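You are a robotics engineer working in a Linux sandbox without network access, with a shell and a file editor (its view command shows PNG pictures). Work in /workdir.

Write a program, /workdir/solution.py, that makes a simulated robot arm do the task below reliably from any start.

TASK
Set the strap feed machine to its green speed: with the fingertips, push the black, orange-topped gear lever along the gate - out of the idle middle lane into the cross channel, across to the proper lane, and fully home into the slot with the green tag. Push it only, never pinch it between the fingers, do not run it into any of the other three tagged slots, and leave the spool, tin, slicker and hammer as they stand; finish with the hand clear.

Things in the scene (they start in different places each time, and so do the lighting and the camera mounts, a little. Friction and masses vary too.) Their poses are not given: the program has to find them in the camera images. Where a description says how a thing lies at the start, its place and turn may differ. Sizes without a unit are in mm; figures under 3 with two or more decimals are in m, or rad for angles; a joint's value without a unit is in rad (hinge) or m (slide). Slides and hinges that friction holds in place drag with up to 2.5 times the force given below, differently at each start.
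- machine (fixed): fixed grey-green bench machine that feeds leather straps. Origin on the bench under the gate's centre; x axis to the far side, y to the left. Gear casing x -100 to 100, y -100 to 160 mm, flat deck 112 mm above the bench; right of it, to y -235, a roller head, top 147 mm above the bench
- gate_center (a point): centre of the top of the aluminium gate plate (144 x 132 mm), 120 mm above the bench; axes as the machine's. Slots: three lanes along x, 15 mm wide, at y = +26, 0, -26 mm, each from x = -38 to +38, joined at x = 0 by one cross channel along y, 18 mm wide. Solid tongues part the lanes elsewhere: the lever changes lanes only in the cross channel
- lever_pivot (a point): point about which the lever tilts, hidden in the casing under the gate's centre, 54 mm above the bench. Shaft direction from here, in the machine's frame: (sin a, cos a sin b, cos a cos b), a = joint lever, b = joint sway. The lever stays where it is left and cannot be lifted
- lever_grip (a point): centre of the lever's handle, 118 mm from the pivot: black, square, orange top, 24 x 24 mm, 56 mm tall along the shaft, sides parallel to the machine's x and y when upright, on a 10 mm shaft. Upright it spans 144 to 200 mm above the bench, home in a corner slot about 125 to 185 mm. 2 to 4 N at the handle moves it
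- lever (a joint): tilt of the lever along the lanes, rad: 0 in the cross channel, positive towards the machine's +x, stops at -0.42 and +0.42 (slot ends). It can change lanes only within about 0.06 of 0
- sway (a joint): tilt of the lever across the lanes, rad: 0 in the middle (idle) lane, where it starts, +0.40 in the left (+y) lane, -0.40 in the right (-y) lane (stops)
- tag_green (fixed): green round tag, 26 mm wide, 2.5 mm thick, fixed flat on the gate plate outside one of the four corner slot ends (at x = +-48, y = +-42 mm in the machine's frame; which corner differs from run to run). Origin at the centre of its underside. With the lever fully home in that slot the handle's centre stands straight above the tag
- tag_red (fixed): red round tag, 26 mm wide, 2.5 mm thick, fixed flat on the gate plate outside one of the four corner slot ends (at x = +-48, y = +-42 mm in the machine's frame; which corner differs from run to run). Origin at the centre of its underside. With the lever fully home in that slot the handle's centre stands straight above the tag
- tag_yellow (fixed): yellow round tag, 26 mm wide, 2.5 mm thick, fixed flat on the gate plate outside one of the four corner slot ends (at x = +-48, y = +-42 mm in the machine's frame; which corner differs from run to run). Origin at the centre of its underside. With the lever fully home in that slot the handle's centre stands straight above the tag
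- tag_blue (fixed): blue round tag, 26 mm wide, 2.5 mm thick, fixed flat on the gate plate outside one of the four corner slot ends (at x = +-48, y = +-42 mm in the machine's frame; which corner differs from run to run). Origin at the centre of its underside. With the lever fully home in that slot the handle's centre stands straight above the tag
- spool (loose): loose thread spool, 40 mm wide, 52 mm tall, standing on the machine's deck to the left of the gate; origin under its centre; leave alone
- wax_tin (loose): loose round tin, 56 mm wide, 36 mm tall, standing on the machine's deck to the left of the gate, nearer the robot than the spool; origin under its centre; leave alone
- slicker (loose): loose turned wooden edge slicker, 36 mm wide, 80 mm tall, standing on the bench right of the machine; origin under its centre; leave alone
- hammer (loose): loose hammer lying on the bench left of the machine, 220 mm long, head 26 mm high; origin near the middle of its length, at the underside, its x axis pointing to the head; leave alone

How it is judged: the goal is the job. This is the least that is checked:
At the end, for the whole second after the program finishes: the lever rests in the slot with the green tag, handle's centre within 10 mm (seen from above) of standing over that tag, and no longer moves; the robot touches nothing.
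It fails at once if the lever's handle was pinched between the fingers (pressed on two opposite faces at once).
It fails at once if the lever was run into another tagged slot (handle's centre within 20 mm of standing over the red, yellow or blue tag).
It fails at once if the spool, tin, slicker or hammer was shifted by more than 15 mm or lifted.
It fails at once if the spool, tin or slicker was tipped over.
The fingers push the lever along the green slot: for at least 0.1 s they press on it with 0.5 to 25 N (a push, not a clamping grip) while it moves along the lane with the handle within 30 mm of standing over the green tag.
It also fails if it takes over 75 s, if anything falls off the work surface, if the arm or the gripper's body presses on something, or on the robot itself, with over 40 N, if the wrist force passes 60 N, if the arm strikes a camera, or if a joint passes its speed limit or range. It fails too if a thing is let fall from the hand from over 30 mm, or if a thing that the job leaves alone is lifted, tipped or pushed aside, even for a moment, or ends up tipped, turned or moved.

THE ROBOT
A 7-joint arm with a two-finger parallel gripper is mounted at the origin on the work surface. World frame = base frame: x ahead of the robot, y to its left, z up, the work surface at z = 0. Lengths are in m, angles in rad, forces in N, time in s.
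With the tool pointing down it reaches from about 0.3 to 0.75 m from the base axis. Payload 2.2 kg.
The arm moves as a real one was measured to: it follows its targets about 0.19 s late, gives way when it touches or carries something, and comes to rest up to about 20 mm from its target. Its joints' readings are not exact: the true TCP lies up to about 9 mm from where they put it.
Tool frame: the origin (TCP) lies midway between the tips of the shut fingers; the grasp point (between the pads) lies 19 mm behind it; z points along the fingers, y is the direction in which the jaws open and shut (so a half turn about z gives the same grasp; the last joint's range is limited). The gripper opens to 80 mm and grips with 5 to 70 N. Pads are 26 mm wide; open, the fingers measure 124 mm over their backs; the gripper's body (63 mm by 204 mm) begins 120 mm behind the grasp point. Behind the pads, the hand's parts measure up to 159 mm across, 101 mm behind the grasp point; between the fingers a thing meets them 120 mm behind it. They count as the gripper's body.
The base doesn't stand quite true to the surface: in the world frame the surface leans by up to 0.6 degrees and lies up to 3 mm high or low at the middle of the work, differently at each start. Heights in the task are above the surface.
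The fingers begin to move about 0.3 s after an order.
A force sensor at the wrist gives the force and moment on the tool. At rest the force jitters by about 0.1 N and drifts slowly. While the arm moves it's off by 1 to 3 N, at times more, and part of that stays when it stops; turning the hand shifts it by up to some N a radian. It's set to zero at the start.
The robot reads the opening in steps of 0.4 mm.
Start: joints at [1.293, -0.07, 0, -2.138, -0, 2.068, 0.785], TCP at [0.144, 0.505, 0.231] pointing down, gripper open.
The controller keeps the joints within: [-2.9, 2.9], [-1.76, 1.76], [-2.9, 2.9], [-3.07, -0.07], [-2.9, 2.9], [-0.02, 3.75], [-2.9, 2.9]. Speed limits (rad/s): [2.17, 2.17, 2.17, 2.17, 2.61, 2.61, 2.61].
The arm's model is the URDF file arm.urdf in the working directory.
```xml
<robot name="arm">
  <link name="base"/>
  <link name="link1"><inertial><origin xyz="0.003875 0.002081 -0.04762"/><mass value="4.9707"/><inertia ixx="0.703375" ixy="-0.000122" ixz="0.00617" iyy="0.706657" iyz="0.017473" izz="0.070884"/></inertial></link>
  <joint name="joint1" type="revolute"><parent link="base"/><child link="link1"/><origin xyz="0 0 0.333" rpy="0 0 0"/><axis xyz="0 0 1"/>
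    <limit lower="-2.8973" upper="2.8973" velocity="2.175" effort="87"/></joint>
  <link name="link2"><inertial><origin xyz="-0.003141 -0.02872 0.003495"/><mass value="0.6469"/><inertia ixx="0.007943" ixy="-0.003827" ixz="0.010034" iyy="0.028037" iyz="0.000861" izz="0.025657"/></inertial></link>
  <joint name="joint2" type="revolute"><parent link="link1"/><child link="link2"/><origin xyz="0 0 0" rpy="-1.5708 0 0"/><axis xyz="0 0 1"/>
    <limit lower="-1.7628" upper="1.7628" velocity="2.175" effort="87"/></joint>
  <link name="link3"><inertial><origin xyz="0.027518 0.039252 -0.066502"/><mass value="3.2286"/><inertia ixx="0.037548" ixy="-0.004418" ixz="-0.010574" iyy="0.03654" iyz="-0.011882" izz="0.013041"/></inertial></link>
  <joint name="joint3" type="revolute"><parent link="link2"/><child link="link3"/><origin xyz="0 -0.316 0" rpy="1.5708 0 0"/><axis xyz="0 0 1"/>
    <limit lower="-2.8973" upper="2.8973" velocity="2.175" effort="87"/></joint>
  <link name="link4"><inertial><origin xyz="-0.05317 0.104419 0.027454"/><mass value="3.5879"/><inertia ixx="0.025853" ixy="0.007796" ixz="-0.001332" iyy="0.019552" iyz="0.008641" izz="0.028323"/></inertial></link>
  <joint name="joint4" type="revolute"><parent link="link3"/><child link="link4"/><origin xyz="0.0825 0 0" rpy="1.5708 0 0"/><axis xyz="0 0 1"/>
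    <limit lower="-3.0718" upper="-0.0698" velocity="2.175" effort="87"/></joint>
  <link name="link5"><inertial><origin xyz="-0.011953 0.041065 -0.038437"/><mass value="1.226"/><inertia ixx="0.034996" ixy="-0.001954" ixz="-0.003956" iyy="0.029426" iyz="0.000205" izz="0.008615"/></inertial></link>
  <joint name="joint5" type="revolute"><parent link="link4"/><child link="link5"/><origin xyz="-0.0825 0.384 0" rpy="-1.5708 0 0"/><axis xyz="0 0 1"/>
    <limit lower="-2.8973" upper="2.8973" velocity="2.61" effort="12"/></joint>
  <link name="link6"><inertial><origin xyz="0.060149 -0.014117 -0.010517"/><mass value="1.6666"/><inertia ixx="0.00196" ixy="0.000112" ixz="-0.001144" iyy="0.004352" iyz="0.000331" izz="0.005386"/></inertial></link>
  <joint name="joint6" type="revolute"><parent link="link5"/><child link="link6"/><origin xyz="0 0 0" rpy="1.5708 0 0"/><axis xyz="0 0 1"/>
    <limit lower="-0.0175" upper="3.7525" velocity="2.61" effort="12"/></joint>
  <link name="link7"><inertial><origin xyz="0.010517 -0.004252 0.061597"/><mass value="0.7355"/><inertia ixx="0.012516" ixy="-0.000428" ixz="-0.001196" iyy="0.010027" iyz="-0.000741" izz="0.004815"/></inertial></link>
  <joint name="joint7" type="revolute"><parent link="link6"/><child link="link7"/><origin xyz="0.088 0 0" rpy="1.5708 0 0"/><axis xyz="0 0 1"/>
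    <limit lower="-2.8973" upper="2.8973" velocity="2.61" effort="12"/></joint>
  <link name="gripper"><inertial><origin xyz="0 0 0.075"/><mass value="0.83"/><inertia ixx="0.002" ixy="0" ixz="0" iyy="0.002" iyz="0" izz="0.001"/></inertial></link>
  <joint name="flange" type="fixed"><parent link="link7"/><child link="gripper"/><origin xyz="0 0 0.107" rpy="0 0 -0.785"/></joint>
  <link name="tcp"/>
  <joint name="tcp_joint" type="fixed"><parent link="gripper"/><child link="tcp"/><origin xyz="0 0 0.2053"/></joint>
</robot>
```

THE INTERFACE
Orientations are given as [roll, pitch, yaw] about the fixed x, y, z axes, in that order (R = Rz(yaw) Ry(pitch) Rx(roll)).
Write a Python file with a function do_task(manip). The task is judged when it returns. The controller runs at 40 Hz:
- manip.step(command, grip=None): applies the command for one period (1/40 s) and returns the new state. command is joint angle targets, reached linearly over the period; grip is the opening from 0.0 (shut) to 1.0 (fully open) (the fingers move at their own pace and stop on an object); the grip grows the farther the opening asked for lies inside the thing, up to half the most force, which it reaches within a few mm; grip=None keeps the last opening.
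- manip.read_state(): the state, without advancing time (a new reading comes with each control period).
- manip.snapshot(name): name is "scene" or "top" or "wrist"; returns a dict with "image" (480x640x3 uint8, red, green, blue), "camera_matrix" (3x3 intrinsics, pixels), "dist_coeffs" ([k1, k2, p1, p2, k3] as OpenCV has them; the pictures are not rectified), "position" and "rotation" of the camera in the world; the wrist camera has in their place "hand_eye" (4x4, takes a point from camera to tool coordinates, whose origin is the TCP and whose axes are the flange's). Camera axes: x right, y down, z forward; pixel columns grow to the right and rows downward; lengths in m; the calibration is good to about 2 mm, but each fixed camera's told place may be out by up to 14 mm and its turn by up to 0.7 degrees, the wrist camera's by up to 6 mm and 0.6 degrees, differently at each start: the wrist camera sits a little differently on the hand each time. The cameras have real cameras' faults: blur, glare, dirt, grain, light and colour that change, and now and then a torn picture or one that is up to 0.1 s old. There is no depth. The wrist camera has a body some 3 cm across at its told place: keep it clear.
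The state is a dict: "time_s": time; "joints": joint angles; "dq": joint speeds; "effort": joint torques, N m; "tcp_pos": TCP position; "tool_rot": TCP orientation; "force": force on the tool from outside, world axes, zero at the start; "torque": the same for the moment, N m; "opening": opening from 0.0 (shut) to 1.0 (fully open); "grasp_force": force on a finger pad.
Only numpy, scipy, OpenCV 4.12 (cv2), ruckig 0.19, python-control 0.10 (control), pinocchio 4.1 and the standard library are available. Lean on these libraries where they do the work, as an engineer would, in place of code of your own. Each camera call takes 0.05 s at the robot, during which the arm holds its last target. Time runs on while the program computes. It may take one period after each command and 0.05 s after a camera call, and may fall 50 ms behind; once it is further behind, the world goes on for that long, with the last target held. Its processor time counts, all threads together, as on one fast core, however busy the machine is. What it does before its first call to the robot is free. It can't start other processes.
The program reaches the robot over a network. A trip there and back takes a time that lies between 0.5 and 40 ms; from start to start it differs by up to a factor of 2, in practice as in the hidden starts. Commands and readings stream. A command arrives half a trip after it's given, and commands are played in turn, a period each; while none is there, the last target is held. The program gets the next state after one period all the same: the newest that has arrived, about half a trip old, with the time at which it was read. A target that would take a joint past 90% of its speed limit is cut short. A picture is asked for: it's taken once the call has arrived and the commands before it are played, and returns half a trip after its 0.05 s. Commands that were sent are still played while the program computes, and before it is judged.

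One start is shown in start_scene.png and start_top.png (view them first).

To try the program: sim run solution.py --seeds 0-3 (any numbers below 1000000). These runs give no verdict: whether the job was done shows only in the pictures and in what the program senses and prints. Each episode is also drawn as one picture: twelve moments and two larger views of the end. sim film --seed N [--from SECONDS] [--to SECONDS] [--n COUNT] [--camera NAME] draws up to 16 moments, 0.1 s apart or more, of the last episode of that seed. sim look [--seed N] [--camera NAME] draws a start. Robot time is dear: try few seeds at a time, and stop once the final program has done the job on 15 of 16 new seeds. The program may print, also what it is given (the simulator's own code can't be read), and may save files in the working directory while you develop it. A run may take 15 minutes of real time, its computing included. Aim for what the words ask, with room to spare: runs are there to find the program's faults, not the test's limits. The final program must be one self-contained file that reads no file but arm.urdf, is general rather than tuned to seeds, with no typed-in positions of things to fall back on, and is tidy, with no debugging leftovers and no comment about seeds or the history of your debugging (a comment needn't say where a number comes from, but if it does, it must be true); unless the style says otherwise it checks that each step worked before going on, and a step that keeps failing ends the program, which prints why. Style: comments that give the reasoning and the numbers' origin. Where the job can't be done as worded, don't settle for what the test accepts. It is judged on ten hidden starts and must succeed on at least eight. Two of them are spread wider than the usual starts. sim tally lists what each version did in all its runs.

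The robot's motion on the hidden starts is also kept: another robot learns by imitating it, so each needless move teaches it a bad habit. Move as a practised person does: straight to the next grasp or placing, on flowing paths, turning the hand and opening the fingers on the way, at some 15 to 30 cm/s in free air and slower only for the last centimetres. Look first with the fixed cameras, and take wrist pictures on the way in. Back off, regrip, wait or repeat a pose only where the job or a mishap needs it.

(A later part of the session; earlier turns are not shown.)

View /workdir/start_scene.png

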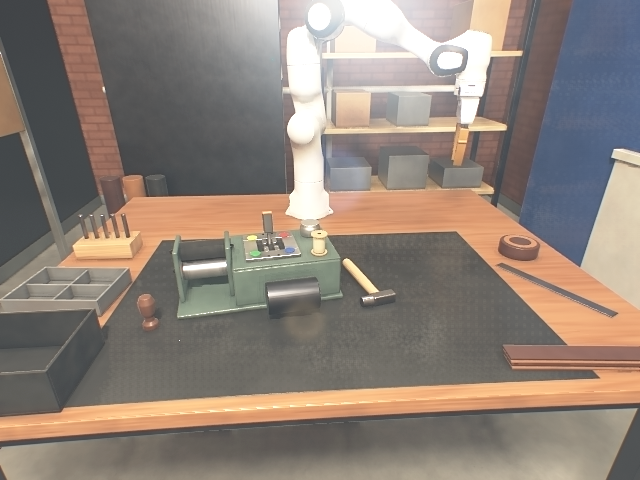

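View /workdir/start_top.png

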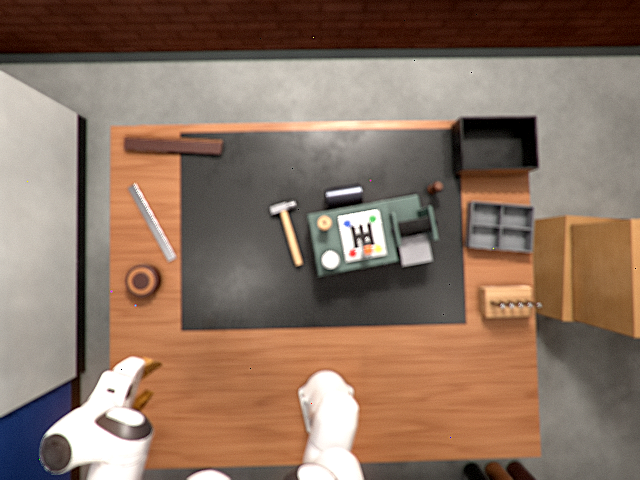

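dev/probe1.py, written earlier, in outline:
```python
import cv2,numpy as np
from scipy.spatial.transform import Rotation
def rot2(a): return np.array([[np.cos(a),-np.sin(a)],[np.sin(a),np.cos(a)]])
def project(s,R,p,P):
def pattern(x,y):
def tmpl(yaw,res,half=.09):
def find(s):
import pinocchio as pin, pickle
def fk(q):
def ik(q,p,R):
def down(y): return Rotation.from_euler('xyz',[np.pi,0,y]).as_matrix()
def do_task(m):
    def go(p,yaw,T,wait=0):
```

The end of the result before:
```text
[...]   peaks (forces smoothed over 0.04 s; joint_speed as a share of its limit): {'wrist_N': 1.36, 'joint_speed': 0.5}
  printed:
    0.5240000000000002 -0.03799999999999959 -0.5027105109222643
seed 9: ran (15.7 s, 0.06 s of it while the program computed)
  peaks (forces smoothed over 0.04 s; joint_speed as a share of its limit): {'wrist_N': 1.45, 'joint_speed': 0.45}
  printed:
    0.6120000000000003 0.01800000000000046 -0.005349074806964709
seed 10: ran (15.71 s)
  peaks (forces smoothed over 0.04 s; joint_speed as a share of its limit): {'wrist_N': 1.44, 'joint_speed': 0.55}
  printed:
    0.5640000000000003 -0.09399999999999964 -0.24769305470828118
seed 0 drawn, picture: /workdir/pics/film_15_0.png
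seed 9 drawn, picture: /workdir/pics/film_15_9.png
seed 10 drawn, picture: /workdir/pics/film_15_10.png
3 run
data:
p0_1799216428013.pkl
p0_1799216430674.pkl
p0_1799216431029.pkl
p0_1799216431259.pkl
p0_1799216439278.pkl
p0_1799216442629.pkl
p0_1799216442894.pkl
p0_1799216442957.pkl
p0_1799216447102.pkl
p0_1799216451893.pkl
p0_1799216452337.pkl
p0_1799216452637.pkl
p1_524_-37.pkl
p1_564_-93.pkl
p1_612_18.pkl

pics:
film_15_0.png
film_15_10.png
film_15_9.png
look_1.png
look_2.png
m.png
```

```bash
cd /workdir; python3 -c "import matplotlib" ; cat > dev/a1.py <<'E'
import pickle,glob,cv2,numpy as np,sys
sys.path.insert(0,'dev')
from probe1 import *
np.set_printoptions(precision=1,suppress=True,linewidth=200)
rows=[]
for f in sorted(glob.glob('data/p1*')):
    d=pickle.load(open(f,'rb'))
    rows.append(np.hstack([p[1]['image'][100:420,150:490] for p in d['pics']]))
    L=d['log']; print(f)
    for i in range(0,len(L),6 if '524' in f else 30):
        q,s=L[i]; qd=L[max(i-8,0)][0]
        print(i,round(s['time_s'],3),fk(q).translation*1e3,(s['tcp_pos']-fk(qd).translation)*1e3,(s['joints']-qd)*1e3,s['force'],round(s['opening'],2))
cv2.imwrite('pics/m.png',np.vstack(rows)[...,::-1])
E
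python3 dev/a1.py
```

View /workdir/pics/m.png

View /workdir/pics/film_15_0.png

```text
data/p1_524_-37.pkl
0 0.092 [143.4 502.9 226.8] [ 0.  0. -0.] [ -0.    7.6   0.   10.8   0.  -12.2  -0. ] [-0.1 -0.1  0.1] 1.0
6 0.242 [144.9 501.3 227. ] [-0.1 -0.6 -0.6] [ -0.    7.6  -0.    9.5   0.  -12.2  -0. ] [-0.1  0.2  0.1] 1.0
12 0.392 [151.9 493.6 227.7] [-1.3 -2.4 -3.3] [  1.3   8.9  -0.2   5.1   0.  -12.3   1. ] [-0.6  0.   0.2] 1.0
18 0.542 [167.3 476.9 229.2] [-3.2 -0.  -5.9] [  6.5  20.   -0.7  12.1   0.  -12.7  10.1] [-0.9  0.6 -0.7] 0.88
24 0.692 [192.1 449.9 231.8] [-3.8  4.6 -8.7] [ 11.2  39.   -1.2  26.9   0.  -13.2  20.6] [-1.6  1.2 -0.3] 0.69
30 0.842 [225.9 413.  235.2] [-2.3  9.  -9.9] [ 14.2  54.3  -3.3  39.7   0.  -12.   24.1] [-0.9  0.3 -0.2] 0.5
36 0.992 [267.4 367.7 239.4] [ 0.5 12.4 -9.4] [16.9 62.6 -6.7 46.5 -0.  -7.  25.3] [-0.7  1.2 -0.5] 0.32
42 1.142 [314.3 316.7 244.2] [ 3.2 13.5 -8.6] [ 19.9  63.3 -10.6  45.2   0.    0.4  26.4] [0.  1.4 0.1] 0.13
48 1.292 [363.7 262.9 249.3] [ 4.2 11.8 -7.7] [ 23.   55.2 -14.   36.5   0.    4.8  27.9] [-1.1 -0.2 -0.1] 0.01
54 1.442 [412.5 209.6 254.2] [ 3.3  8.8 -7. ] [ 24.9  38.5 -15.9  20.5  -0.    9.8  29.3] [ 0.6 -0.9  0.2] 0.0
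60 1.592 [457.9 160.2 258.8] [-1.7  4.2 -8.5] [ 24.7   9.5 -16.5 -12.9  -0.   21.6  29.1] [-0.   0.6  0.4] 0.0
66 1.742 [497.1 117.5 262.8] [-8.1  0.7 -6.8] [ 22.9 -25.3 -16.6 -45.5   0.   29.5  27.1] [ 0.5 -0.3  0.4] 0.0
72 1.892 [528.   83.8 266. ] [-11.9  -0.4  -4.9] [ 21.2 -44.9 -16.6 -64.1   0.   34.5  24.6] [ 1.6 -0.6  0.7] 0.0
78 2.042 [549.6  60.2 268.2] [-12.7  -0.6  -5.2] [ 19.3 -47.9 -16.6 -70.8   0.   38.1  21.7] [ 1.5 -0.5 -0. ] 0.0
84 2.192 [562.   46.7 269.5] [-11.4  -0.9  -6.9] [ 17.3 -40.5 -16.6 -68.1   0.   39.3  18.9] [ 0.1 -0.6 -0.2] 0.0
90 2.342 [566.8  41.5 269.9] [-8.8 -1.3 -8.5] [ 15.6 -28.7 -16.6 -58.6   0.   37.4  16.9] [ 1.1 -0.1 -0.1] 0.0
96 2.492 [567.4  40.9 270. ] [-6.  -1.3 -9.3] [ 15.1 -17.  -16.5 -45.8   0.   33.   15.9] [ 0.3 -0.6 -0.4] 0.0
102 2.642 [567.4  40.9 270. ] [-3.8 -0.7 -9.1] [ 15.8  -8.6 -16.4 -34.7   0.   28.3  16.1] [ 0.5  0.  -0.3] 0.0
108 2.792 [567.4  40.9 270. ] [-3.2 -0.1 -8.4] [ 15.8  -6.5 -15.4 -30.2   0.   25.3  16. ] [ 0.3  0.2 -0.2] 0.0
114 2.942 [567.4  40.9 270. ] [-3.1  0.1 -8. ] [ 15.8  -6.5 -15.1 -29.   -0.   24.1  16. ] [ 0.5  0.1 -0.1] 0.0
120 3.175 [566.1  38.5 269.3] [-3.1  0.1 -8. ] [ 15.7  -6.5 -15.1 -28.9   0.   23.9  16. ] [ 0.2 -0.1 -0.2] 0.0
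126 3.325 [557.6  23.1 264.4] [-2.9  0.3 -7.8] [ 16.1  -5.5 -15.1 -27.3  -0.   22.9  16.2] [ 0.4  0.2 -0.1] 0.0
132 3.475 [543.1  -3.2 256. ] [ 2.   3.5 -6. ] [ 21.1  12.  -15.1  -0.3   0.    9.9  20.4] [0.7 1.4 0.4] 0.0
138 3.625 [530.  -27.  248.5] [ 6.1  5.3 -6.8] [ 24.5  41.7 -15.1  37.6  -0.  -17.1  24.8] [ 0.1  0.3 -1.2] 0.0
144 3.775 [524.3 -37.4 245.2] [ 7.4  2.6 -7.4] [ 20.4  55.5 -15.1  53.9   0.  -31.1  23.8] [ 0.4 -1.2  0.1] 0.0
150 3.925 [524. -38. 245.] [ 4.7 -1.4 -7.4] [ 13.   50.  -15.1  46.7  -0.  -31.5  18.5] [-0.4 -1.1 -0.7] 0.0
156 4.075 [524. -38. 245.] [ 0.9 -2.6 -7.3] [ 10.   37.4 -14.9  31.5   0.  -26.9  14.4] [ 0.1 -0.3  0.2] 0.0
162 4.225 [524. -38. 245.] [-0.3 -0.7 -6.8] [ 10.   31.2 -11.6  25.    0.  -24.5  14.4] [ 0.3 -0.2  0.1] 0.0
168 4.375 [524. -38. 245.] [-0.5 -0.1 -6.9] [ 10.1  30.  -10.5  23.4  -0.  -23.4  14.4] [ 0.4  0.1 -0. ] 0.0
174 4.525 [524. -38. 245.] [-0.5 -0.1 -7.1] [ 10.1  30.1 -10.5  22.9  -0.  -22.9  14.4] [ 0.3  0.3 -0.1] 0.0
180 4.675 [524. -38. 245.] [-0.5 -0.1 -7.1] [ 10.   30.1 -10.5  22.7   0.  -22.7  14.4] [ 0.3  0.1 -0.3] 0.0
186 4.825 [524. -38. 245.] [-0.5 -0.1 -7.1] [ 10.   30.  -10.5  22.8   0.  -22.7  14.4] [ 0.1  0.  -0.1] 0.0
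192 5.058 [524.8 -38.5 245. ] [-0.5 -0.1 -7.1] [ 10.   30.1 -10.5  22.7   0.  -22.7  14.4] [ 0.3  0.  -0.3] 0.0
198 5.208 [530.9 -41.8 245. ] [-0.6 -0.  -7.1] [ 10.2  29.5 -10.5  22.   -0.  -22.2  14.6] [ 0.3 -0.2 -0.3] 0.0
204 5.358 [543.  -48.4 245. ] [-3.6  1.9 -6.9] [ 13.4  17.2 -10.5   7.9  -0.  -17.4  17.6] [0.2 0.3 0.2] 0.0
210 5.508 [557.6 -56.5 245. ] [-10.7   4.3  -5.7] [ 16.7 -10.  -10.5 -22.1   0.   -9.2  20.6] [-0.6 -0.1  0.2] 0.0
216 5.658 [569.7 -63.1 245. ] [-14.5   4.8  -4. ] [ 16.7 -29.4 -10.5 -43.1   0.   -0.1  21.1] [0.3 0.3 0.4] 0.0
222 5.808 [575.7 -66.4 245. ] [-13.9   4.   -4.5] [ 15.  -32.5 -10.5 -50.4  -0.   10.   20.1] [ 0.7 -0.2  0.4] 0.0
228 5.958 [576.6 -66.9 245. ] [-10.6   2.9  -6.7] [ 13.4 -23.1 -10.5 -45.6   0.   17.1  19. ] [ 0.9 -0.1 -0. ] 0.0
234 6.108 [576.6 -66.9 245. ] [-6.6  2.  -8.4] [ 12.8 -10.4 -10.5 -34.2   0.   18.9  18.2] [ 0.5 -0.1  0. ] 0.0
240 6.258 [576.6 -66.9 245. ] [-4.6  1.8 -8.5] [ 12.8  -5.2 -10.5 -28.    0.   19.   18. ] [ 0.1 -0.1 -0.1] 0.0
246 6.408 [576.6 -66.9 245. ] [-4.   1.8 -7.9] [ 12.8  -5.1 -10.5 -26.5   0.   19.   17.9] [ 0.3  0.2 -0.1] 0.0
252 6.558 [576.6 -66.9 245. ] [-3.9  1.8 -7.7] [ 12.8  -5.1 -10.5 -26.2   0.   19.   17.9] [ 0.2 -0.2 -0.1] 0.0
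258 6.708 [576.6 -66.9 245. ] [-3.9  1.7 -7.7] [ 12.8  -5.1 -10.5 -26.2   0.   18.9  17.9] [ 0.  -0.  -0.2] 0.0
264 6.942 [576.3 -66.8 245. ] [-3.9  1.7 -7.7] [ 12.8  -5.1 -10.5 -26.2   0.   19.   17.9] [ 0.2  0.  -0.1] 0.0
270 7.092 [574.2 -65.6 245. ] [-3.8  1.7 -7.7] [ 12.8  -4.9 -10.5 -25.9   0.   18.9  17.9] [ 0.   0.2 -0.1] 0.0
276 7.242 [569.1 -62.8 245. ] [-2.5  1.  -7.7] [ 11.8  -0.7 -10.5 -20.5  -0.   17.7  16.8] [ 0.4  0.1 -0. ] 0.0
282 7.392 [561.4 -58.6 245. ] [ 1.5 -1.  -7.7] [  8.7  12.2 -10.   -4.1  -0.   14.1  13.8] [ 0.2 -0.1  0.4] 0.0
288 7.542 [551.9 -53.4 245. ] [ 6.7 -2.8 -8.8] [ 3.4 31.7 -7.  18.3  0.   8.2  8.5] [0.9 0.5 0. ] 0.0
294 7.692 [542.2 -48.  245. ] [  9.1  -4.  -10. ] [-1.3 45.2 -4.1 32.6  0.   1.4  1.4] [0.3 0.2 0. ] 0.0
300 7.842 [533.8 -43.4 245. ] [ 9.3 -4.3 -9.6] [-2.6 49.3 -3.5 38.9  0.  -5.2 -6.6] [0.6 0.1 0.2] 0.0
306 7.992 [527.8 -40.1 245. ] [ 8.  -4.1 -8.4] [ -2.8  47.4  -3.5  39.2   0.  -10.6 -13.7] [-0.5 -0.4 -0.1] 0.0
312 8.142 [524.7 -38.4 245. ] [ 6.  -3.8 -7.4] [ -2.8  42.7  -3.4  35.7   0.  -14.3 -16.2] [-0.3 -0.2  0.2] 0.0
318 8.292 [524. -38. 245.] [ 3.7 -3.5 -7. ] [ -2.7  37.2  -3.5  30.2   0.  -16.3 -16.6] [ 0.3  0.2 -0.2] 0.0
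324 8.442 [524. -38. 245.] [ 1.7 -3.4 -7. ] [ -2.8  32.4  -3.5  24.8   0.  -17.  -16.6] [-0.3  0.   0. ] 0.0
330 8.592 [524. -38. 245.] [ 0.7 -3.3 -7.1] [ -2.8  30.1  -3.5  21.8  -0.  -17.  -16.6] [ 0.2 -0.  -0.1] 0.0
336 8.742 [524. -38. 245.] [ 0.4 -3.3 -7.4] [ -2.8  30.1  -3.5  21.2   0.  -17.  -16.6] [ 0.2 -0.2  0.1] 0.0
342 8.892 [524. -38. 245.] [ 0.4 -3.3 -7.4] [ -2.8  30.1  -3.4  21.1   0.  -17.  -16.5] [ 0.2 -0.   0.2] 0.0
348 9.042 [524. -38. 245.] [ 0.4 -3.3 -7.4] [ -2.8  30.1  -3.4  21.1   0.  -17.  -16.5] [0.3 0.  0.1] 0.0
354 9.192 [524.4 -38.2 245. ] [ 0.4 -3.3 -7.5] [ -2.8  30.1  -3.4  21.1   0.  -17.  -16.5] [ 0.1 -0.2  0. ] 0.0
360 9.342 [527.1 -39.7 245. ] [ 0.4 -3.3 -7.4] [ -2.8  30.   -3.4  21.1   0.  -17.  -16.5] [ 0.4  0.  -0.1] 0.0
366 9.492 [527.5 -39.9 245. ] [-1.9 -2.  -7.4] [ -0.7  23.   -3.4  13.    0.  -15.9 -14.5] [ 0.2 -0.1 -0.1] 0.0
372 9.642 [527.5 -39.9 245. ] [-3.1 -1.4 -7.4] [  0.4  19.3  -3.4   8.7   0.  -15.3 -13.4] [ 0.5 -0.1 -0. ] 0.0
378 9.792 [527.5 -39.9 245. ] [-3.1 -1.4 -7.4] [  0.3  19.3  -3.4   8.6   0.  -15.3 -13.4] [ 0.2  0.1 -0. ] 0.0
384 9.942 [527.5 -39.9 245. ] [-3.1 -1.4 -7.4] [  0.3  19.3  -3.4   8.7   0.  -15.3 -13.4] [ 0.4  0.  -0.1] 0.0
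390 10.092 [527.6 -39.8 245. ] [-3.1 -1.4 -7.4] [  0.4  19.3  -3.4   8.6   0.  -15.3 -13.4] [ 0.1 -0.1  0.2] 0.0
396 10.242 [529.1 -36.3 245. ] [-3.1 -1.4 -7.5] [  0.3  19.3  -3.4   8.6   0.  -15.3 -13.4] [ 0.3 -0.1  0.2] 0.0
402 10.392 [533.2 -27.3 245. ] [-3.9 -2.8 -7.4] [ -2.4  17.2  -3.4   6.3   0.  -15.  -15.8] [ 0.3 -0.3 -0.3] 0.0
408 10.542 [538.8 -14.9 245. ] [-6.6 -4.7 -7.4] [ -6.3   9.   -3.5  -3.3   0.  -13.  -19.2] [ 0.7 -0.8  0.3] 0.0
414 10.692 [544.   -3.2 245. ] [-10.   -4.9  -6.7] [ -6.9  -4.3  -3.1 -17.6  -0.   -9.5 -20.4] [ 0.7 -0.5  0.8] 0.0
420 10.842 [547.3   4.  245. ] [-11.6  -3.8  -5.6] [ -5.4 -13.4  -2.1 -26.2   0.   -6.5 -19.2] [ 0.1 -0.3 -0.5] 0.0
426 10.992 [548.1   5.8 245. ] [-11.3  -2.8  -5.6] [ -3.3 -14.1  -1.8 -27.7   0.   -4.2 -17.5] [ 0.1  0.4 -0.2] 0.0
432 11.142 [548.1   5.8 245. ] [-10.2  -2.2  -6.4] [ -2.1  -9.9  -1.8 -24.6   0.   -3.3 -16. ] [-0.2  0.1  0.1] 0.0
438 11.292 [548.1   5.8 245. ] [-9.2 -2.2 -6.8] [ -2.1  -6.4  -1.8 -21.4  -0.   -3.2 -15.4] [ 0.  -0.2 -0.3] 0.0
444 11.442 [548.1   5.8 245. ] [-8.8 -2.2 -6.7] [ -2.1  -5.8  -1.8 -20.5   0.   -3.2 -15.2] [ 0.1 -0.1 -0.3] 0.0
450 11.592 [548.1   5.8 245. ] [-8.7 -2.2 -6.5] [ -2.1  -5.9  -1.8 -20.3  -0.   -3.2 -15.2] [0.1 0.1 0.2] 0.0
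456 11.742 [548.1   5.8 245. ] [-8.7 -2.2 -6.5] [ -2.1  -5.9  -1.8 -20.2  -0.   -3.2 -15.2] [ 0.1 -0.  -0.1] 0.0
462 11.975 [548.    5.7 245. ] [-8.7 -2.2 -6.5] [ -2.1  -5.8  -1.8 -20.2   0.   -3.2 -15.2] [ 0.2 -0.3 -0.2] 0.0
468 12.125 [547.1   3.9 245. ] [-8.7 -2.2 -6.5] [ -2.1  -5.9  -1.8 -20.2   0.   -3.2 -15.2] [ 0.2 -0.2 -0. ] 0.0
474 12.275 [544.1  -1.4 245. ] [-8.2 -1.3 -6.5] [ -0.4  -4.3  -1.8 -18.4  -0.   -3.5 -13.5] [ 0.2 -0.3 -0.2] 0.0
480 12.425 [539.  -10.7 245. ] [-6.   1.9 -6.5] [  5.4   2.4  -1.8 -10.3  -0.   -4.9  -6.1] [ 0.1  0.7 -0.3] 0.0
486 12.575 [532.4 -22.7 245. ] [-1.6  4.1 -6.6] [ 9.4 15.4 -1.9  5.2  0.  -7.4  8.7] [0.4 0.9 0.1] 0.0
492 12.725 [525.2 -35.8 245. ] [ 2.9  4.5 -7.6] [ 10.4  31.5  -1.8  21.9   0.  -10.6  19.4] [0.4 0.2 0.3] 0.0
498 12.875 [518.6 -47.8 245. ] [ 4.8  3.7 -8.7] [  9.6  41.   -2.3  30.7  -0.  -13.8  21.8] [ 0.   0.2 -0. ] 0.0
504 13.025 [513.5 -57.  245. ] [ 4.8  2.8 -8.4] [  8.8  42.5  -2.7  33.    0.  -16.4  21.9] [ 0.6 -1.  -0.1] 0.0
510 13.175 [510.6 -62.4 245. ] [ 3.9  2.4 -7.6] [  8.1  39.7  -2.8  31.4   0.  -18.3  21.5] [ 0.2 -0.2  0.3] 0.0
516 13.325 [509.6 -64.2 245. ] [ 2.6  2.3 -7.1] [  7.7  35.8  -2.8  28.1   0.  -19.4  20.8] [ 0.3 -0.6 -0.1] 0.0
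522 13.475 [509.5 -64.3 245. ] [ 1.3  2.3 -6.9] [  7.6  32.5  -2.8  24.8   0.  -19.9  20.2] [-0.2 -0.1  0.1] 0.0
528 13.625 [509.5 -64.3 245. ] [ 0.6  2.5 -7. ] [  7.8  30.7  -2.8  22.5   0.  -19.9  19.8] [ 0.  -0.1 -0. ] 0.0
534 13.775 [509.5 -64.3 245. ] [ 0.3  2.6 -7.2] [  7.8  30.5  -2.8  21.9   0.  -19.9  19.6] [ 0.2 -0.1  0. ] 0.0
540 13.925 [509.5 -64.3 245. ] [ 0.3  2.6 -7.2] [  7.8  30.5  -2.8  21.8   0.  -20.   19.6] [ 0.4 -0.1  0.2] 0.0
546 14.075 [509.5 -64.3 245. ] [ 0.3  2.6 -7.2] [  7.8  30.5  -2.8  21.8   0.  -19.9  19.5] [ 0.3  0.  -0. ] 0.0
data/p1_564_-93.pkl
0 0.092 [143.4 502.9 226.8] [ 0. -0. -0.] [ -0.    7.6   0.   10.9   0.  -12.3   0. ] [ 0.1  0.1 -0. ] 1.0
30 0.842 [229.6 403.7 235.2] [-2.1  9.8 -9.9] [ 14.7  57.6  -3.5  42.9   0.  -12.9  26.1] [-0.3  1.4 -1.2] 0.5
60 1.592 [471.8 124.9 258.8] [-3.1  3.8 -7.9] [ 26.6   2.  -17.8 -18.9   0.   21.8  36.7] [ 0.7 -1.1 -0.8] 0.0
90 2.342 [585.5  -6.1 269.9] [-9.8 -0.9 -8.6] [ 16.3 -32.5 -17.8 -64.7   0.   40.3  19.7] [ 1.2 -0.9 -0. ] 0.0
120 3.183 [585.4  -9.3 269.3] [-3.1  0.5 -7.9] [ 16.4  -6.8 -15.5 -29.4  -0.   24.   16.6] [ 0.   0.1 -0.1] 0.0
150 3.933 [564. -94. 245.] [-1.6 -1.6 -5.1] [ 12.5  23.2 -15.6  22.   -0.  -25.6  18. ] [ 0.2 -1.4 -0. ] 0.0
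180 4.683 [564. -94. 245.] [-1.7 -0.1 -6.5] [  9.2  23.3  -9.8  18.5   0.  -22.1  13.6] [-0.2 -0.1 -0.1] 0.0
210 5.517 [ 601.1 -103.4  245. ] [-11.9   3.   -5.1] [ 11.5 -16.7  -9.8 -30.7   0.   -5.   15.9] [-0.6  0.5 -0.1] 0.0
240 6.267 [ 622.2 -108.7  245. ] [-3.3  2.3 -8.8] [ 12.6  -7.6  -9.8 -33.8   0.   27.3  18.3] [ 0.  -0.3 -0.2] 0.0
270 7.108 [ 619.5 -108.   245. ] [-2.9  2.2 -7.6] [ 12.5  -7.2  -9.8 -30.1   0.   24.1  18.3] [-0.2  0.1 -0.2] 0.0
300 7.858 [574.8 -96.7 245. ] [ 8.9 -2.6 -9.5] [  8.1  52.1  -9.7  49.7   0.  -17.4  13.8] [ 0.1 -0.3  0.4] 0.0
330 8.608 [564. -94. 245.] [ 0.1 -1.5 -7.2] [  4.7  31.2  -7.2  27.1   0.  -24.6  10.4] [-0.1 -0.1  0.4] 0.0
360 9.358 [567.5 -94.9 245. ] [-0.  -1.5 -7.7] [  4.7  30.9  -7.2  25.6   0.  -23.1  10.4] [-0.2 -0.2  0.2] 0.0
390 10.108 [567.9 -94.8 245. ] [-3.3 -0.6 -7.5] [  5.3  19.   -7.1  10.5  -0.  -18.1  11. ] [-0.2 -0.2 -0.2] 0.0
420 10.858 [575.9 -47.5 245. ] [-4.6 -3.5 -7.5] [ -4.8  15.3  -2.2   5.8   0.  -16.4 -18. ] [-0.4  0.2 -0.8] 0.0
450 11.608 [576.3 -45.5 245. ] [-5.3 -1.1 -7.4] [ -0.9  12.1  -1.8   1.7   0.  -15.1 -14.4] [ 0.2  0.1 -0.1] 0.0
480 12.442 [571.6 -63.8 245. ] [-4.   2.8 -7.4] [  6.1  14.9  -1.8   5.3   0.  -15.9  -4.6] [-0.2  0.2  0.1] 0.0
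510 13.192 [ 557.2 -121.   245. ] [ 1.7  2.2 -8. ] [  7.3  33.   -2.8  27.1   0.  -21.2  20.9] [-0.3  0.1  0. ] 0.0
540 13.942 [ 556.6 -123.1  245. ] [ 1.1  2.  -7.8] [  6.7  31.3  -2.8  25.4   0.  -21.5  19. ] [0. 0. 0.] 0.0
data/p1_612_18.pkl
0 0.15 [143.4 502.9 226.8] [ 0.  0. -0.] [ -0.    7.6   0.   10.9   0.  -12.3   0. ] [-0.1  0.  -0.1] 1.0
30 0.9 [234.7 426.  235.2] [-1.4  6.4 -9.5] [ 10.7  45.5  -3.5  31.3   0.  -10.1  22.7] [-0.5  0.9  0.7] 0.49
60 1.65 [491.3 210.  258.8] [-3.7 -2.5 -7.5] [ 13.9 -12.8 -14.9 -34.9   0.   28.1  28.9] [-0.9 -1.7  0.8] 0.0
90 2.4 [611.9 108.5 269.9] [-8.5 -3.6 -8.7] [ 11.8 -30.3 -14.9 -64.2  -0.   39.9  20.1] [ 1.5 -0.1  0.8] 0.0
120 3.233 [612.5 105.3 269.3] [-3.2 -1.  -7.7] [ 13.4  -8.5 -14.1 -31.7   0.   24.3  16.2] [-0.1  0.3 -0. ] 0.0
150 3.983 [612.  18. 245.] [-3.3 -3.4 -3.7] [  8.9  13.7 -14.1  14.2   0.  -24.5  16.2] [ 0.2 -1.2 -0.6] 0.0
180 4.733 [612.  18. 245.] [-3.6 -1.2 -4.8] [  6.8  13.6  -8.4  11.4  -0.  -21.8  13.1] [-0.2 -0.2  0. ] 0.0
210 5.558 [650.3  17.8 245. ] [-12.1  -0.8  -4.5] [  7.7 -20.4  -8.4 -36.5   0.   -0.4  14. ] [-0.4 -0.  -0.3] 0.0
240 6.308 [672.   17.7 245. ] [-3.9  1.  -8.7] [  9.9 -10.4  -8.4 -37.9   0.   27.9  16.2] [-0.   0.3  0. ] 0.0
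270 7.133 [669.2  17.7 245. ] [-3.4  1.  -7.4] [  9.9  -9.6  -8.4 -33.3   0.   24.3  16.2] [-0.   0.3 -0.4] 0.0
300 7.883 [623.1  17.9 245. ] [ 7.5  0.  -9.2] [  8.1  53.1  -8.4  57.6   0.  -28.9  14.4] [-0.4 -0.  -0.9] 0.0
330 8.633 [612.  18. 245.] [ 0.8 -1.  -7.6] [  6.8  32.1  -8.4  30.3  -0.  -25.3  13.1] [-0.2  0.3 -0.2] 0.0
360 9.383 [615.6  18.  245. ] [ 0.7 -1.  -8. ] [  6.8  31.7  -8.4  28.4   0.  -23.6  13.1] [-0.1  0.   0.1] 0.0
390 10.133 [616.   18.2 245. ] [-3. -1. -8.] [  7.   19.3  -8.4  11.5   0.  -18.   13.3] [ 0.2 -0.1 -0.1] 0.0
420 10.883 [612.4  66.  245. ] [-2.1 -3.6 -8. ] [ -3.1  21.1  -2.5  13.9  -0.  -18.7 -16.4] [ 0.3 -0.3  0.1] 0.0
450 11.633 [612.3  68.  245. ] [-2.6 -1.9 -8. ] [ -0.2  20.   -2.3  12.4   0.  -18.3 -14.3] [-0.2 -0.1 -0.3] 0.0
480 12.458 [612.2  49.2 245. ] [-2.3  1.8 -8. ] [  5.6  22.   -2.3  15.2   0.  -19.   -5.1] [-0.2  0.7 -0.1] 0.0
510 13.208 [611.9  -9.9 245. ] [ 1.   1.4 -8.2] [  5.2  32.5  -2.8  29.    0.  -22.9  19.2] [-0.5 -1.2  0.1] 0.0
540 13.958 [611.8 -12.  245. ] [ 0.9  1.7 -8.1] [  5.7  31.9  -2.8  28.4   0.  -22.9  18.3] [-0.1 -0.  -0.4] 0.0
```

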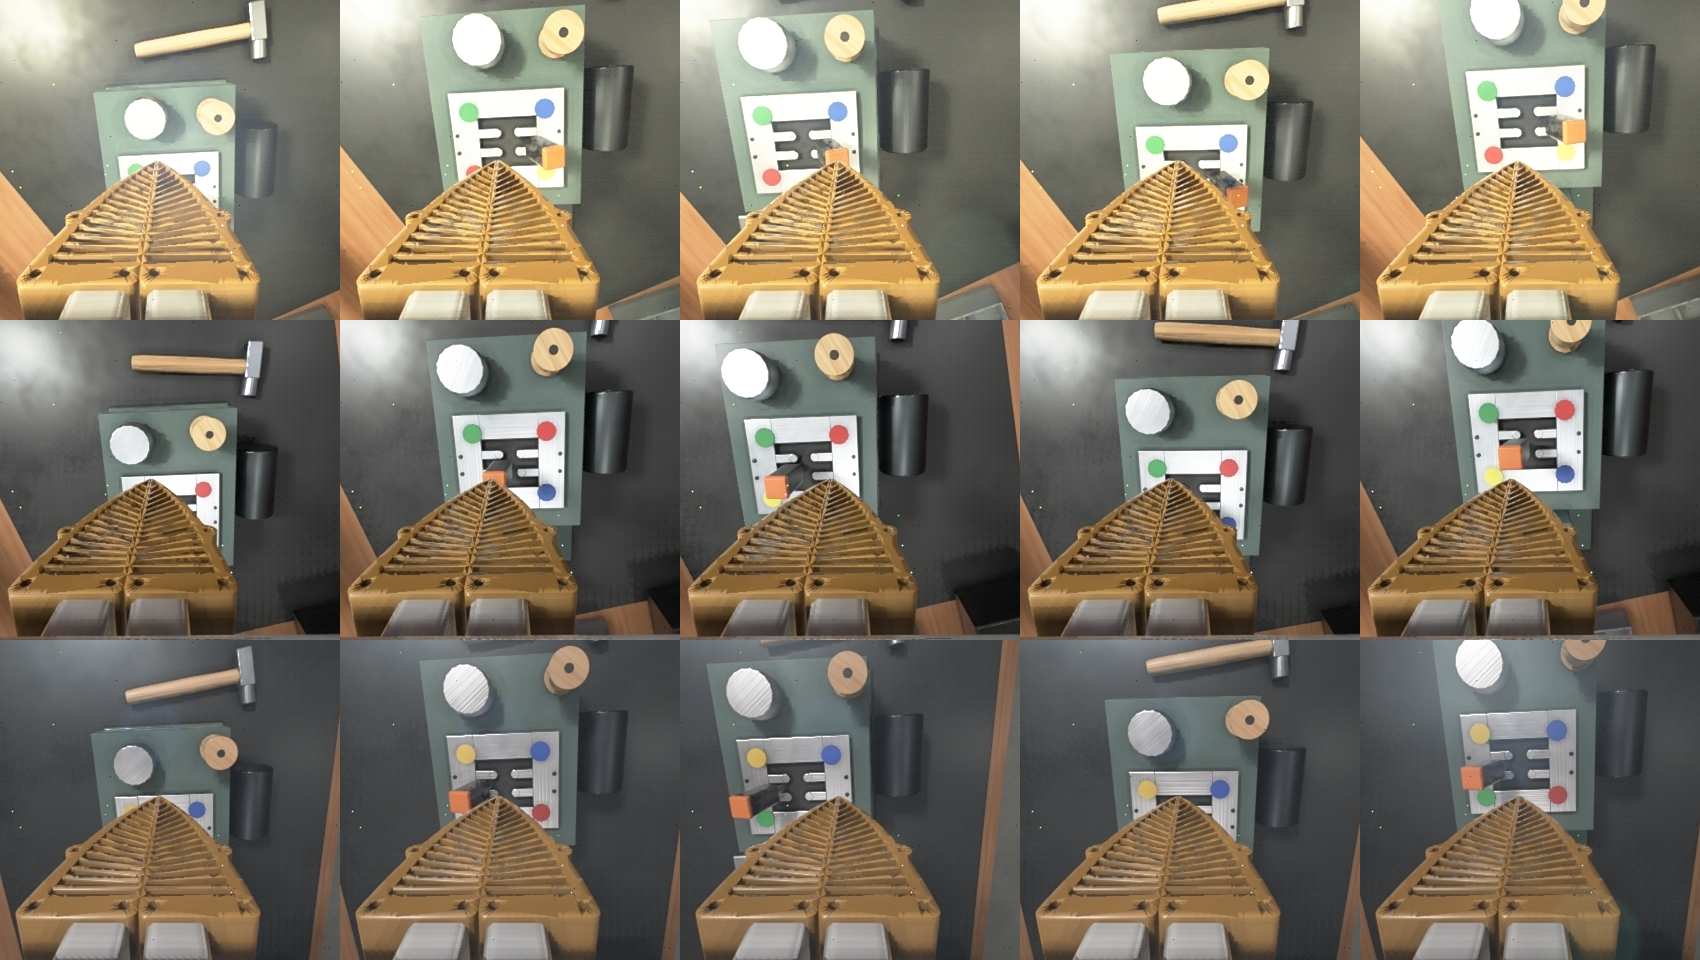

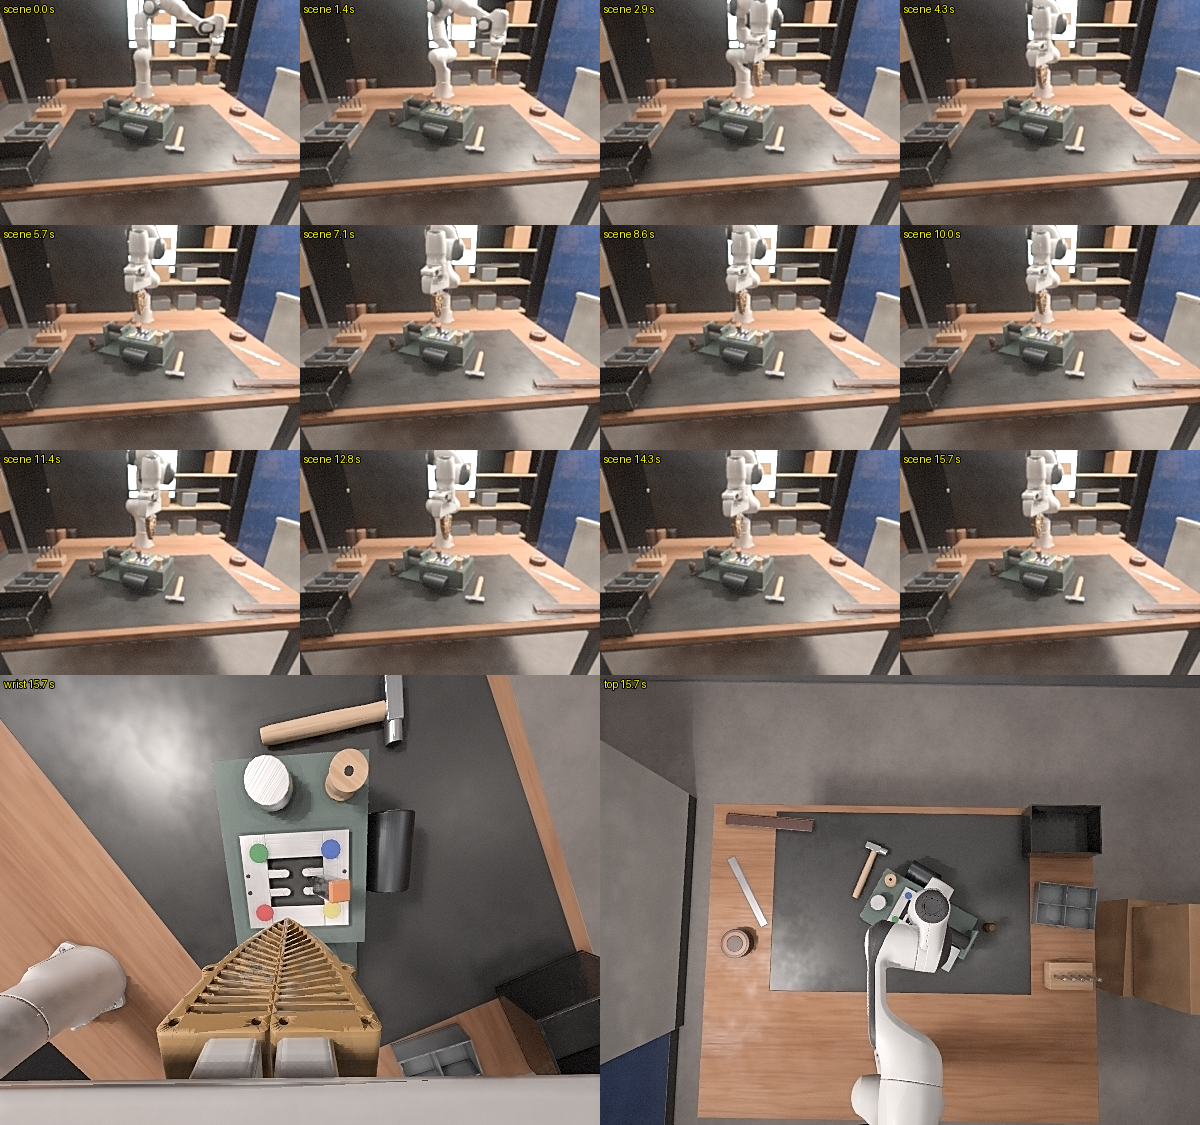

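```bash
cd /workdir; cat > dev/id.py <<'E'
import pickle,glob,numpy as np,sys
sys.path.insert(0,'dev')
from probe1 import *
from scipy.optimize import least_squares
np.set_printoptions(precision=2,suppress=True,linewidth=200)
GR=model.getFrameId('gripper')
D=[pickle.load(open(f,'rb'))['log'] for f in sorted(glob.glob('data/p1*'))]
for lag in (0,1,2,3,4):
  A=[];B=[]
  for L in D:
    for i in range(6,len(L)-2):
        if L[i+1][1]['time_s']-L[i-5][1]['time_s']>.16: continue
        s=L[i][1]; q=s['joints']; dq=s['dq']; e=L[i-lag][0]-q
        J=pin.computeFrameJacobian(model,data,q,GR,pin.LOCAL_WORLD_ALIGNED)
        tau=s['effort']-pin.computeGeneralizedGravity(model,data,q)
        Jv,Jw=J[:3].T@J[:3],J[3:].T@J[3:]
        A.append(np.c_[np.diag(e),Jv@e,Jw@e,-np.diag(dq),-Jv@dq,-Jw@dq,np.eye(7)]);B.append(tau)
  A=np.vstack(A);B=np.hstack(B); x=np.linalg.lstsq(A,B,rcond=None)[0]
  print(lag,x,(A@x-B).reshape(-1,7).std(0),B.reshape(-1,7).std(0))
L=D[0]
for i in range(186,340,5):
    s=L[i][1];print(i,s['effort']-pin.computeGeneralizedGravity(model,data,s['joints']),s['dq'])
E
python3 dev/id.py
```

```text
0 [ 13.56  23.66  68.64  13.54 -13.84  23.54   9.71 182.69   5.05   3.86   5.3   19.52   3.45  -4.67   3.54   1.94  26.05   0.78  -0.11  -1.1   -0.04   0.73  -0.02   0.25  -0.03] [0.33 0.32 0.25 0.37 0.06 0.16 0.15] [0.99 1.02 0.9  0.73 0.16 0.52 0.28]
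1 [ 18.03  25.92  66.46  17.13 -12.29  24.35  11.03 224.28   6.6    4.32   5.95  17.5    4.5   -4.29   3.52   2.01  29.43   1.21  -0.1   -0.85  -0.04   0.6   -0.02   0.2   -0.01] [0.28 0.26 0.22 0.31 0.05 0.13 0.12] [0.99 1.02 0.9  0.73 0.16 0.52 0.28]
2 [ 24.09  27.56  63.44  20.92  -7.15  24.71  11.52 278.12   9.02   4.81   6.44  14.6    5.46  -3.71   3.27   1.88  32.73   1.76  -0.09  -0.54  -0.06   0.41  -0.01   0.13   0.01] [0.23 0.18 0.18 0.22 0.04 0.09 0.08] [0.99 1.02 0.9  0.73 0.16 0.52 0.28]
3 [ 31.65  28.01  59.68  24.16   3.44  24.53  10.62 344.87  12.47   5.17   6.66  10.38   6.09  -2.96   2.78   1.53  35.15   2.38  -0.07  -0.17  -0.08   0.17  -0.     0.04   0.03] [0.17 0.11 0.14 0.11 0.03 0.05 0.06] [0.99 1.02 0.9  0.73 0.16 0.52 0.28]
4 [ 39.01  27.05  56.01  25.78  19.52  23.93   8.31 419.01  16.62   5.11   6.59   4.43   6.12  -2.26   2.11   1.05  35.18   2.9   -0.07   0.22  -0.11  -0.12   0.01  -0.06   0.05] [0.17 0.1  0.13 0.07 0.04 0.04 0.05] [0.99 1.02 0.9  0.73 0.16 0.52 0.28]
186 [-0.32 -3.14  0.6   0.76 -0.08  1.02 -0.33] [-0. -0. -0. -0. -0. -0. -0.]
191 [-0.33 -3.09  0.64  0.74 -0.1   0.96 -0.28] [-0. -0. -0. -0. -0.  0. -0.]
196 [-0.4  -2.97  0.53  0.8  -0.04  1.01 -0.35] [-0. -0. -0.  0.  0.  0.  0.]
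201 [-1.08 -2.24  0.08  1.5  -0.17  0.99 -0.41] [-0.   -0.   -0.    0.    0.    0.02 -0.  ]
206 [-1.62 -0.86 -0.41  2.73 -0.24  1.04 -0.36] [-0.03  0.01  0.    0.02 -0.    0.03 -0.03]
211 [-1.51 -0.06 -0.33  2.79 -0.18  0.98 -0.4 ] [-0.07  0.12 -0.    0.17 -0.    0.   -0.07]
216 [-1.1  -0.19 -0.11  2.32 -0.15  0.72 -0.39] [-0.09  0.23  0.    0.28  0.    0.   -0.08]
221 [-0.81 -0.95  0.18  2.16 -0.14  0.38 -0.34] [-0.08  0.27  0.    0.3   0.   -0.   -0.07]
226 [-0.64 -1.87  0.39  2.18 -0.13  0.2  -0.33] [-0.05  0.23 -0.    0.24 -0.    0.   -0.05]
231 [-0.58 -2.27  0.4   2.32 -0.11  0.06 -0.34] [-0.01  0.13  0.    0.13 -0.   -0.   -0.01]
236 [-0.78 -1.97  0.28  2.41 -0.12  0.09 -0.35] [-0.    0.04 -0.    0.05 -0.    0.   -0.  ]
241 [-0.75 -1.48  0.27  2.45 -0.15 -0.03 -0.4 ] [-0.    0.    0.    0.01  0.    0.   -0.  ]
246 [-0.76 -1.43  0.27  2.33 -0.08 -0.06 -0.34] [ 0.    0.    0.    0.01  0.   -0.    0.  ]
251 [-0.75 -1.44  0.24  2.35 -0.1  -0.1  -0.39] [ 0. -0.  0.  0. -0.  0.  0.]
256 [-0.79 -1.39  0.28  2.36 -0.14 -0.03 -0.36] [-0. -0. -0. -0.  0.  0.  0.]
261 [-0.78 -1.43  0.26  2.39 -0.14 -0.06 -0.37] [-0. -0.  0. -0. -0.  0. -0.]
266 [-0.76 -1.46  0.28  2.38 -0.12 -0.07 -0.35] [-0. -0. -0. -0. -0. -0. -0.]
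271 [-0.64 -1.58  0.37  2.16 -0.06 -0.02 -0.39] [ 0.  0. -0. -0.  0. -0. -0.]
276 [-0.29 -1.97  0.66  1.65 -0.02 -0.07 -0.31] [ 0. -0.  0. -0. -0. -0.  0.]
281 [ 0.17 -2.7   0.91  0.79 -0.01 -0.25 -0.3 ] [-0.   -0.    0.01  0.    0.   -0.    0.  ]
286 [ 0.59 -3.81  0.89  0.39 -0.02 -0.24 -0.17] [ 0.   -0.02  0.02 -0.05  0.   -0.   -0.  ]
291 [ 0.86 -4.27  0.92  0.65  0.04 -0.05 -0.01] [ 0.02 -0.1   0.02 -0.14 -0.   -0.   -0.  ]
296 [ 0.74 -4.02  0.87  0.79  0.12  0.09  0.16] [ 0.04 -0.17  0.01 -0.2   0.   -0.    0.  ]
301 [ 0.55 -3.51  0.66  0.72  0.14  0.22  0.36] [ 0.05 -0.2   0.   -0.22  0.    0.   -0.  ]
306 [ 0.45 -3.05  0.59  0.73  0.17  0.43  0.38] [ 0.05 -0.19 -0.   -0.21 -0.    0.    0.02]
311 [ 0.4  -2.79  0.56  0.75  0.17  0.57  0.4 ] [ 0.04 -0.16 -0.   -0.18 -0.   -0.    0.03]
316 [ 0.37 -2.72  0.5   0.83  0.09  0.65  0.38] [ 0.02 -0.11  0.   -0.12  0.   -0.    0.02]
321 [ 0.42 -2.71  0.54  0.83  0.18  0.75  0.37] [ 0.01 -0.06 -0.   -0.07  0.    0.    0.01]
326 [ 0.49 -2.87  0.59  0.74  0.17  0.71  0.41] [-0.   -0.02 -0.   -0.03  0.    0.    0.  ]
331 [ 0.51 -3.12  0.53  0.71  0.12  0.74  0.39] [-0.   -0.    0.   -0.01  0.   -0.    0.  ]
336 [ 0.47 -3.13  0.57  0.72  0.1   0.78  0.38] [ 0.  0. -0. -0. -0.  0.  0.]
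```

```bash
cd /workdir; cat > dev/id2.py <<'E'
import pickle,glob,numpy as np,sys
sys.path.insert(0,'dev')
from probe1 import *
np.set_printoptions(precision=2,suppress=True,linewidth=200)
GR=model.getFrameId('gripper')
D=[pickle.load(open(f,'rb'))['log'] for f in sorted(glob.glob('data/p1*'))]
for L in D:
 best=[]
 for lag in np.arange(2.5,5.1,.25):
    A=[];B=[];F=[]
    for i in range(8,len(L)-2):
        if L[i+1][1]['time_s']-L[i-6][1]['time_s']>.18: continue
        k=int(lag);fr=lag-k
        s=L[i][1]; q=s['joints']; dq=s['dq']; e=L[i-k][0]*(1-fr)+fr*L[i-k-1][0]-q
        J=pin.computeFrameJacobian(model,data,q,GR,pin.LOCAL_WORLD_ALIGNED)
        tau=s['effort']-pin.computeGeneralizedGravity(model,data,q)
        Jv,Jw=J[:3].T@J[:3],J[3:].T@J[3:]
        A.append(np.c_[np.array([40,30,50,25,35,25,10])*e,Jv@e,Jw@e,-np.array([4,6,5,5,3,2,1])*dq,-Jv@dq,-Jw@dq,np.eye(7)]);B.append(tau)
        dd=(L[i+1][1]['dq']-L[i-1][1]['dq'])/.05
        F.append((dq,s['effort']-pin.rnea(model,data,q,dq,dd),dd))
    A=np.vstack(A);B=np.hstack(B); x=np.linalg.lstsq(A,B,rcond=None)[0]
    best.append(((A@x-B).std(),lag,x))
 print(min(best,key=lambda b:b[0]))
 F=np.array(F)
 for j in (0,1,2,3,5,6):
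    m=abs(F[:,0,j])>.01; v=F[m,0,j]
    A=np.c_[np.sign(v),v,0*v+1,F[m,2,j]]; x=np.linalg.lstsq(A,F[m,1,j],rcond=None)[0]; print(j,x,(A@x-F[m,1,j]).std().round(2))
q=D[0][200][0]
J=pin.computeFrameJacobian(model,data,q,GR,pin.LOCAL_WORLD_ALIGNED);Jt=pin.computeFrameJacobian(model,data,q,TCP,pin.LOCAL_WORLD_ALIGNED)[:3]
K=np.diag([40,30,50,25,35,25,10])+J.T@np.diag([400]*3+[15]*3)@J
print(np.linalg.inv(Jt@np.linalg.inv(K)@Jt.T), Jt@np.linalg.inv(K)@Jt.T*1e3)
E
python3 dev/id2.py
python3 - <<'E'
import pickle,glob,cv2,numpy as np
ims=[cv2.resize(pickle.load(open(f,'rb'))['pics'][1][1]['image'][170:400,200:430],None,fx=2.6,fy=2.6,interpolation=cv2.INTER_CUBIC) for f in sorted(glob.glob('/workdir/data/p1*'))]
cv2.imwrite('/workdir/pics/m.png',np.hstack(ims)[...,::-1])
E
```

View /workdir/pics/m.png

```text
(np.float64(0.04770536857373473), np.float64(4.0), array([  0.98, 416.78,  15.29,   1.22,  37.56,   1.84,  -0.15,   0.11,  -0.17,  -0.12,  -0.  ,  -0.05,   0.05]))
0 [ 0.8   0.18 -0.18  0.14] 0.09
1 [ 1.02 -0.06 -2.17  0.22] 0.12
2 [ 0.65  4.18 -0.01 -0.28] 0.08
3 [0.83 0.2  1.56 0.12] 0.05
5 [ 0.61 -0.21  0.39  0.02] 0.03
6 [ 0.37 -0.02 -0.    0.03] 0.03
(np.float64(0.05436501225138738), np.float64(4.0), array([  0.98, 424.7 ,  15.49,   1.22,  37.66,   1.74,  -0.09,   0.32,  -0.1 ,  -0.11,   0.01,  -0.04,   0.05]))
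0 [ 0.83  0.26 -0.14  0.19] 0.07
1 [ 1.07 -0.06 -2.09  0.23] 0.2
2 [ 0.83  1.43 -0.03 -0.12] 0.06
3 [0.85 0.15 1.61 0.12] 0.05
5 [ 0.61 -0.28  0.4   0.03] 0.03
6 [ 0.37 -0.    0.    0.04] 0.02
(np.float64(0.0506990906713), np.float64(3.5), array([  0.99, 414.36,  14.89,   1.25,  37.89,   2.01,   0.13,   0.27,   0.08,  -0.06,   0.01,  -0.02,   0.05]))
0 [0.83 0.45 0.13 0.24] 0.06
1 [ 1.02  0.26 -2.2   0.23] 0.3
2 [ 0.89  0.95  0.13 -0.09] 0.06
3 [0.84 0.13 1.64 0.13] 0.05
5 [ 0.61 -0.23  0.39  0.01] 0.03
6 [ 0.37  0.   -0.    0.04] 0.02
[[ 396.06   -3.71 -127.04]
 [  -3.71  351.03   10.39]
 [-127.04   10.39  543.8 ]] [[ 2.73  0.01  0.64]
 [ 0.01  2.85 -0.05]
 [ 0.64 -0.05  1.99]]
```

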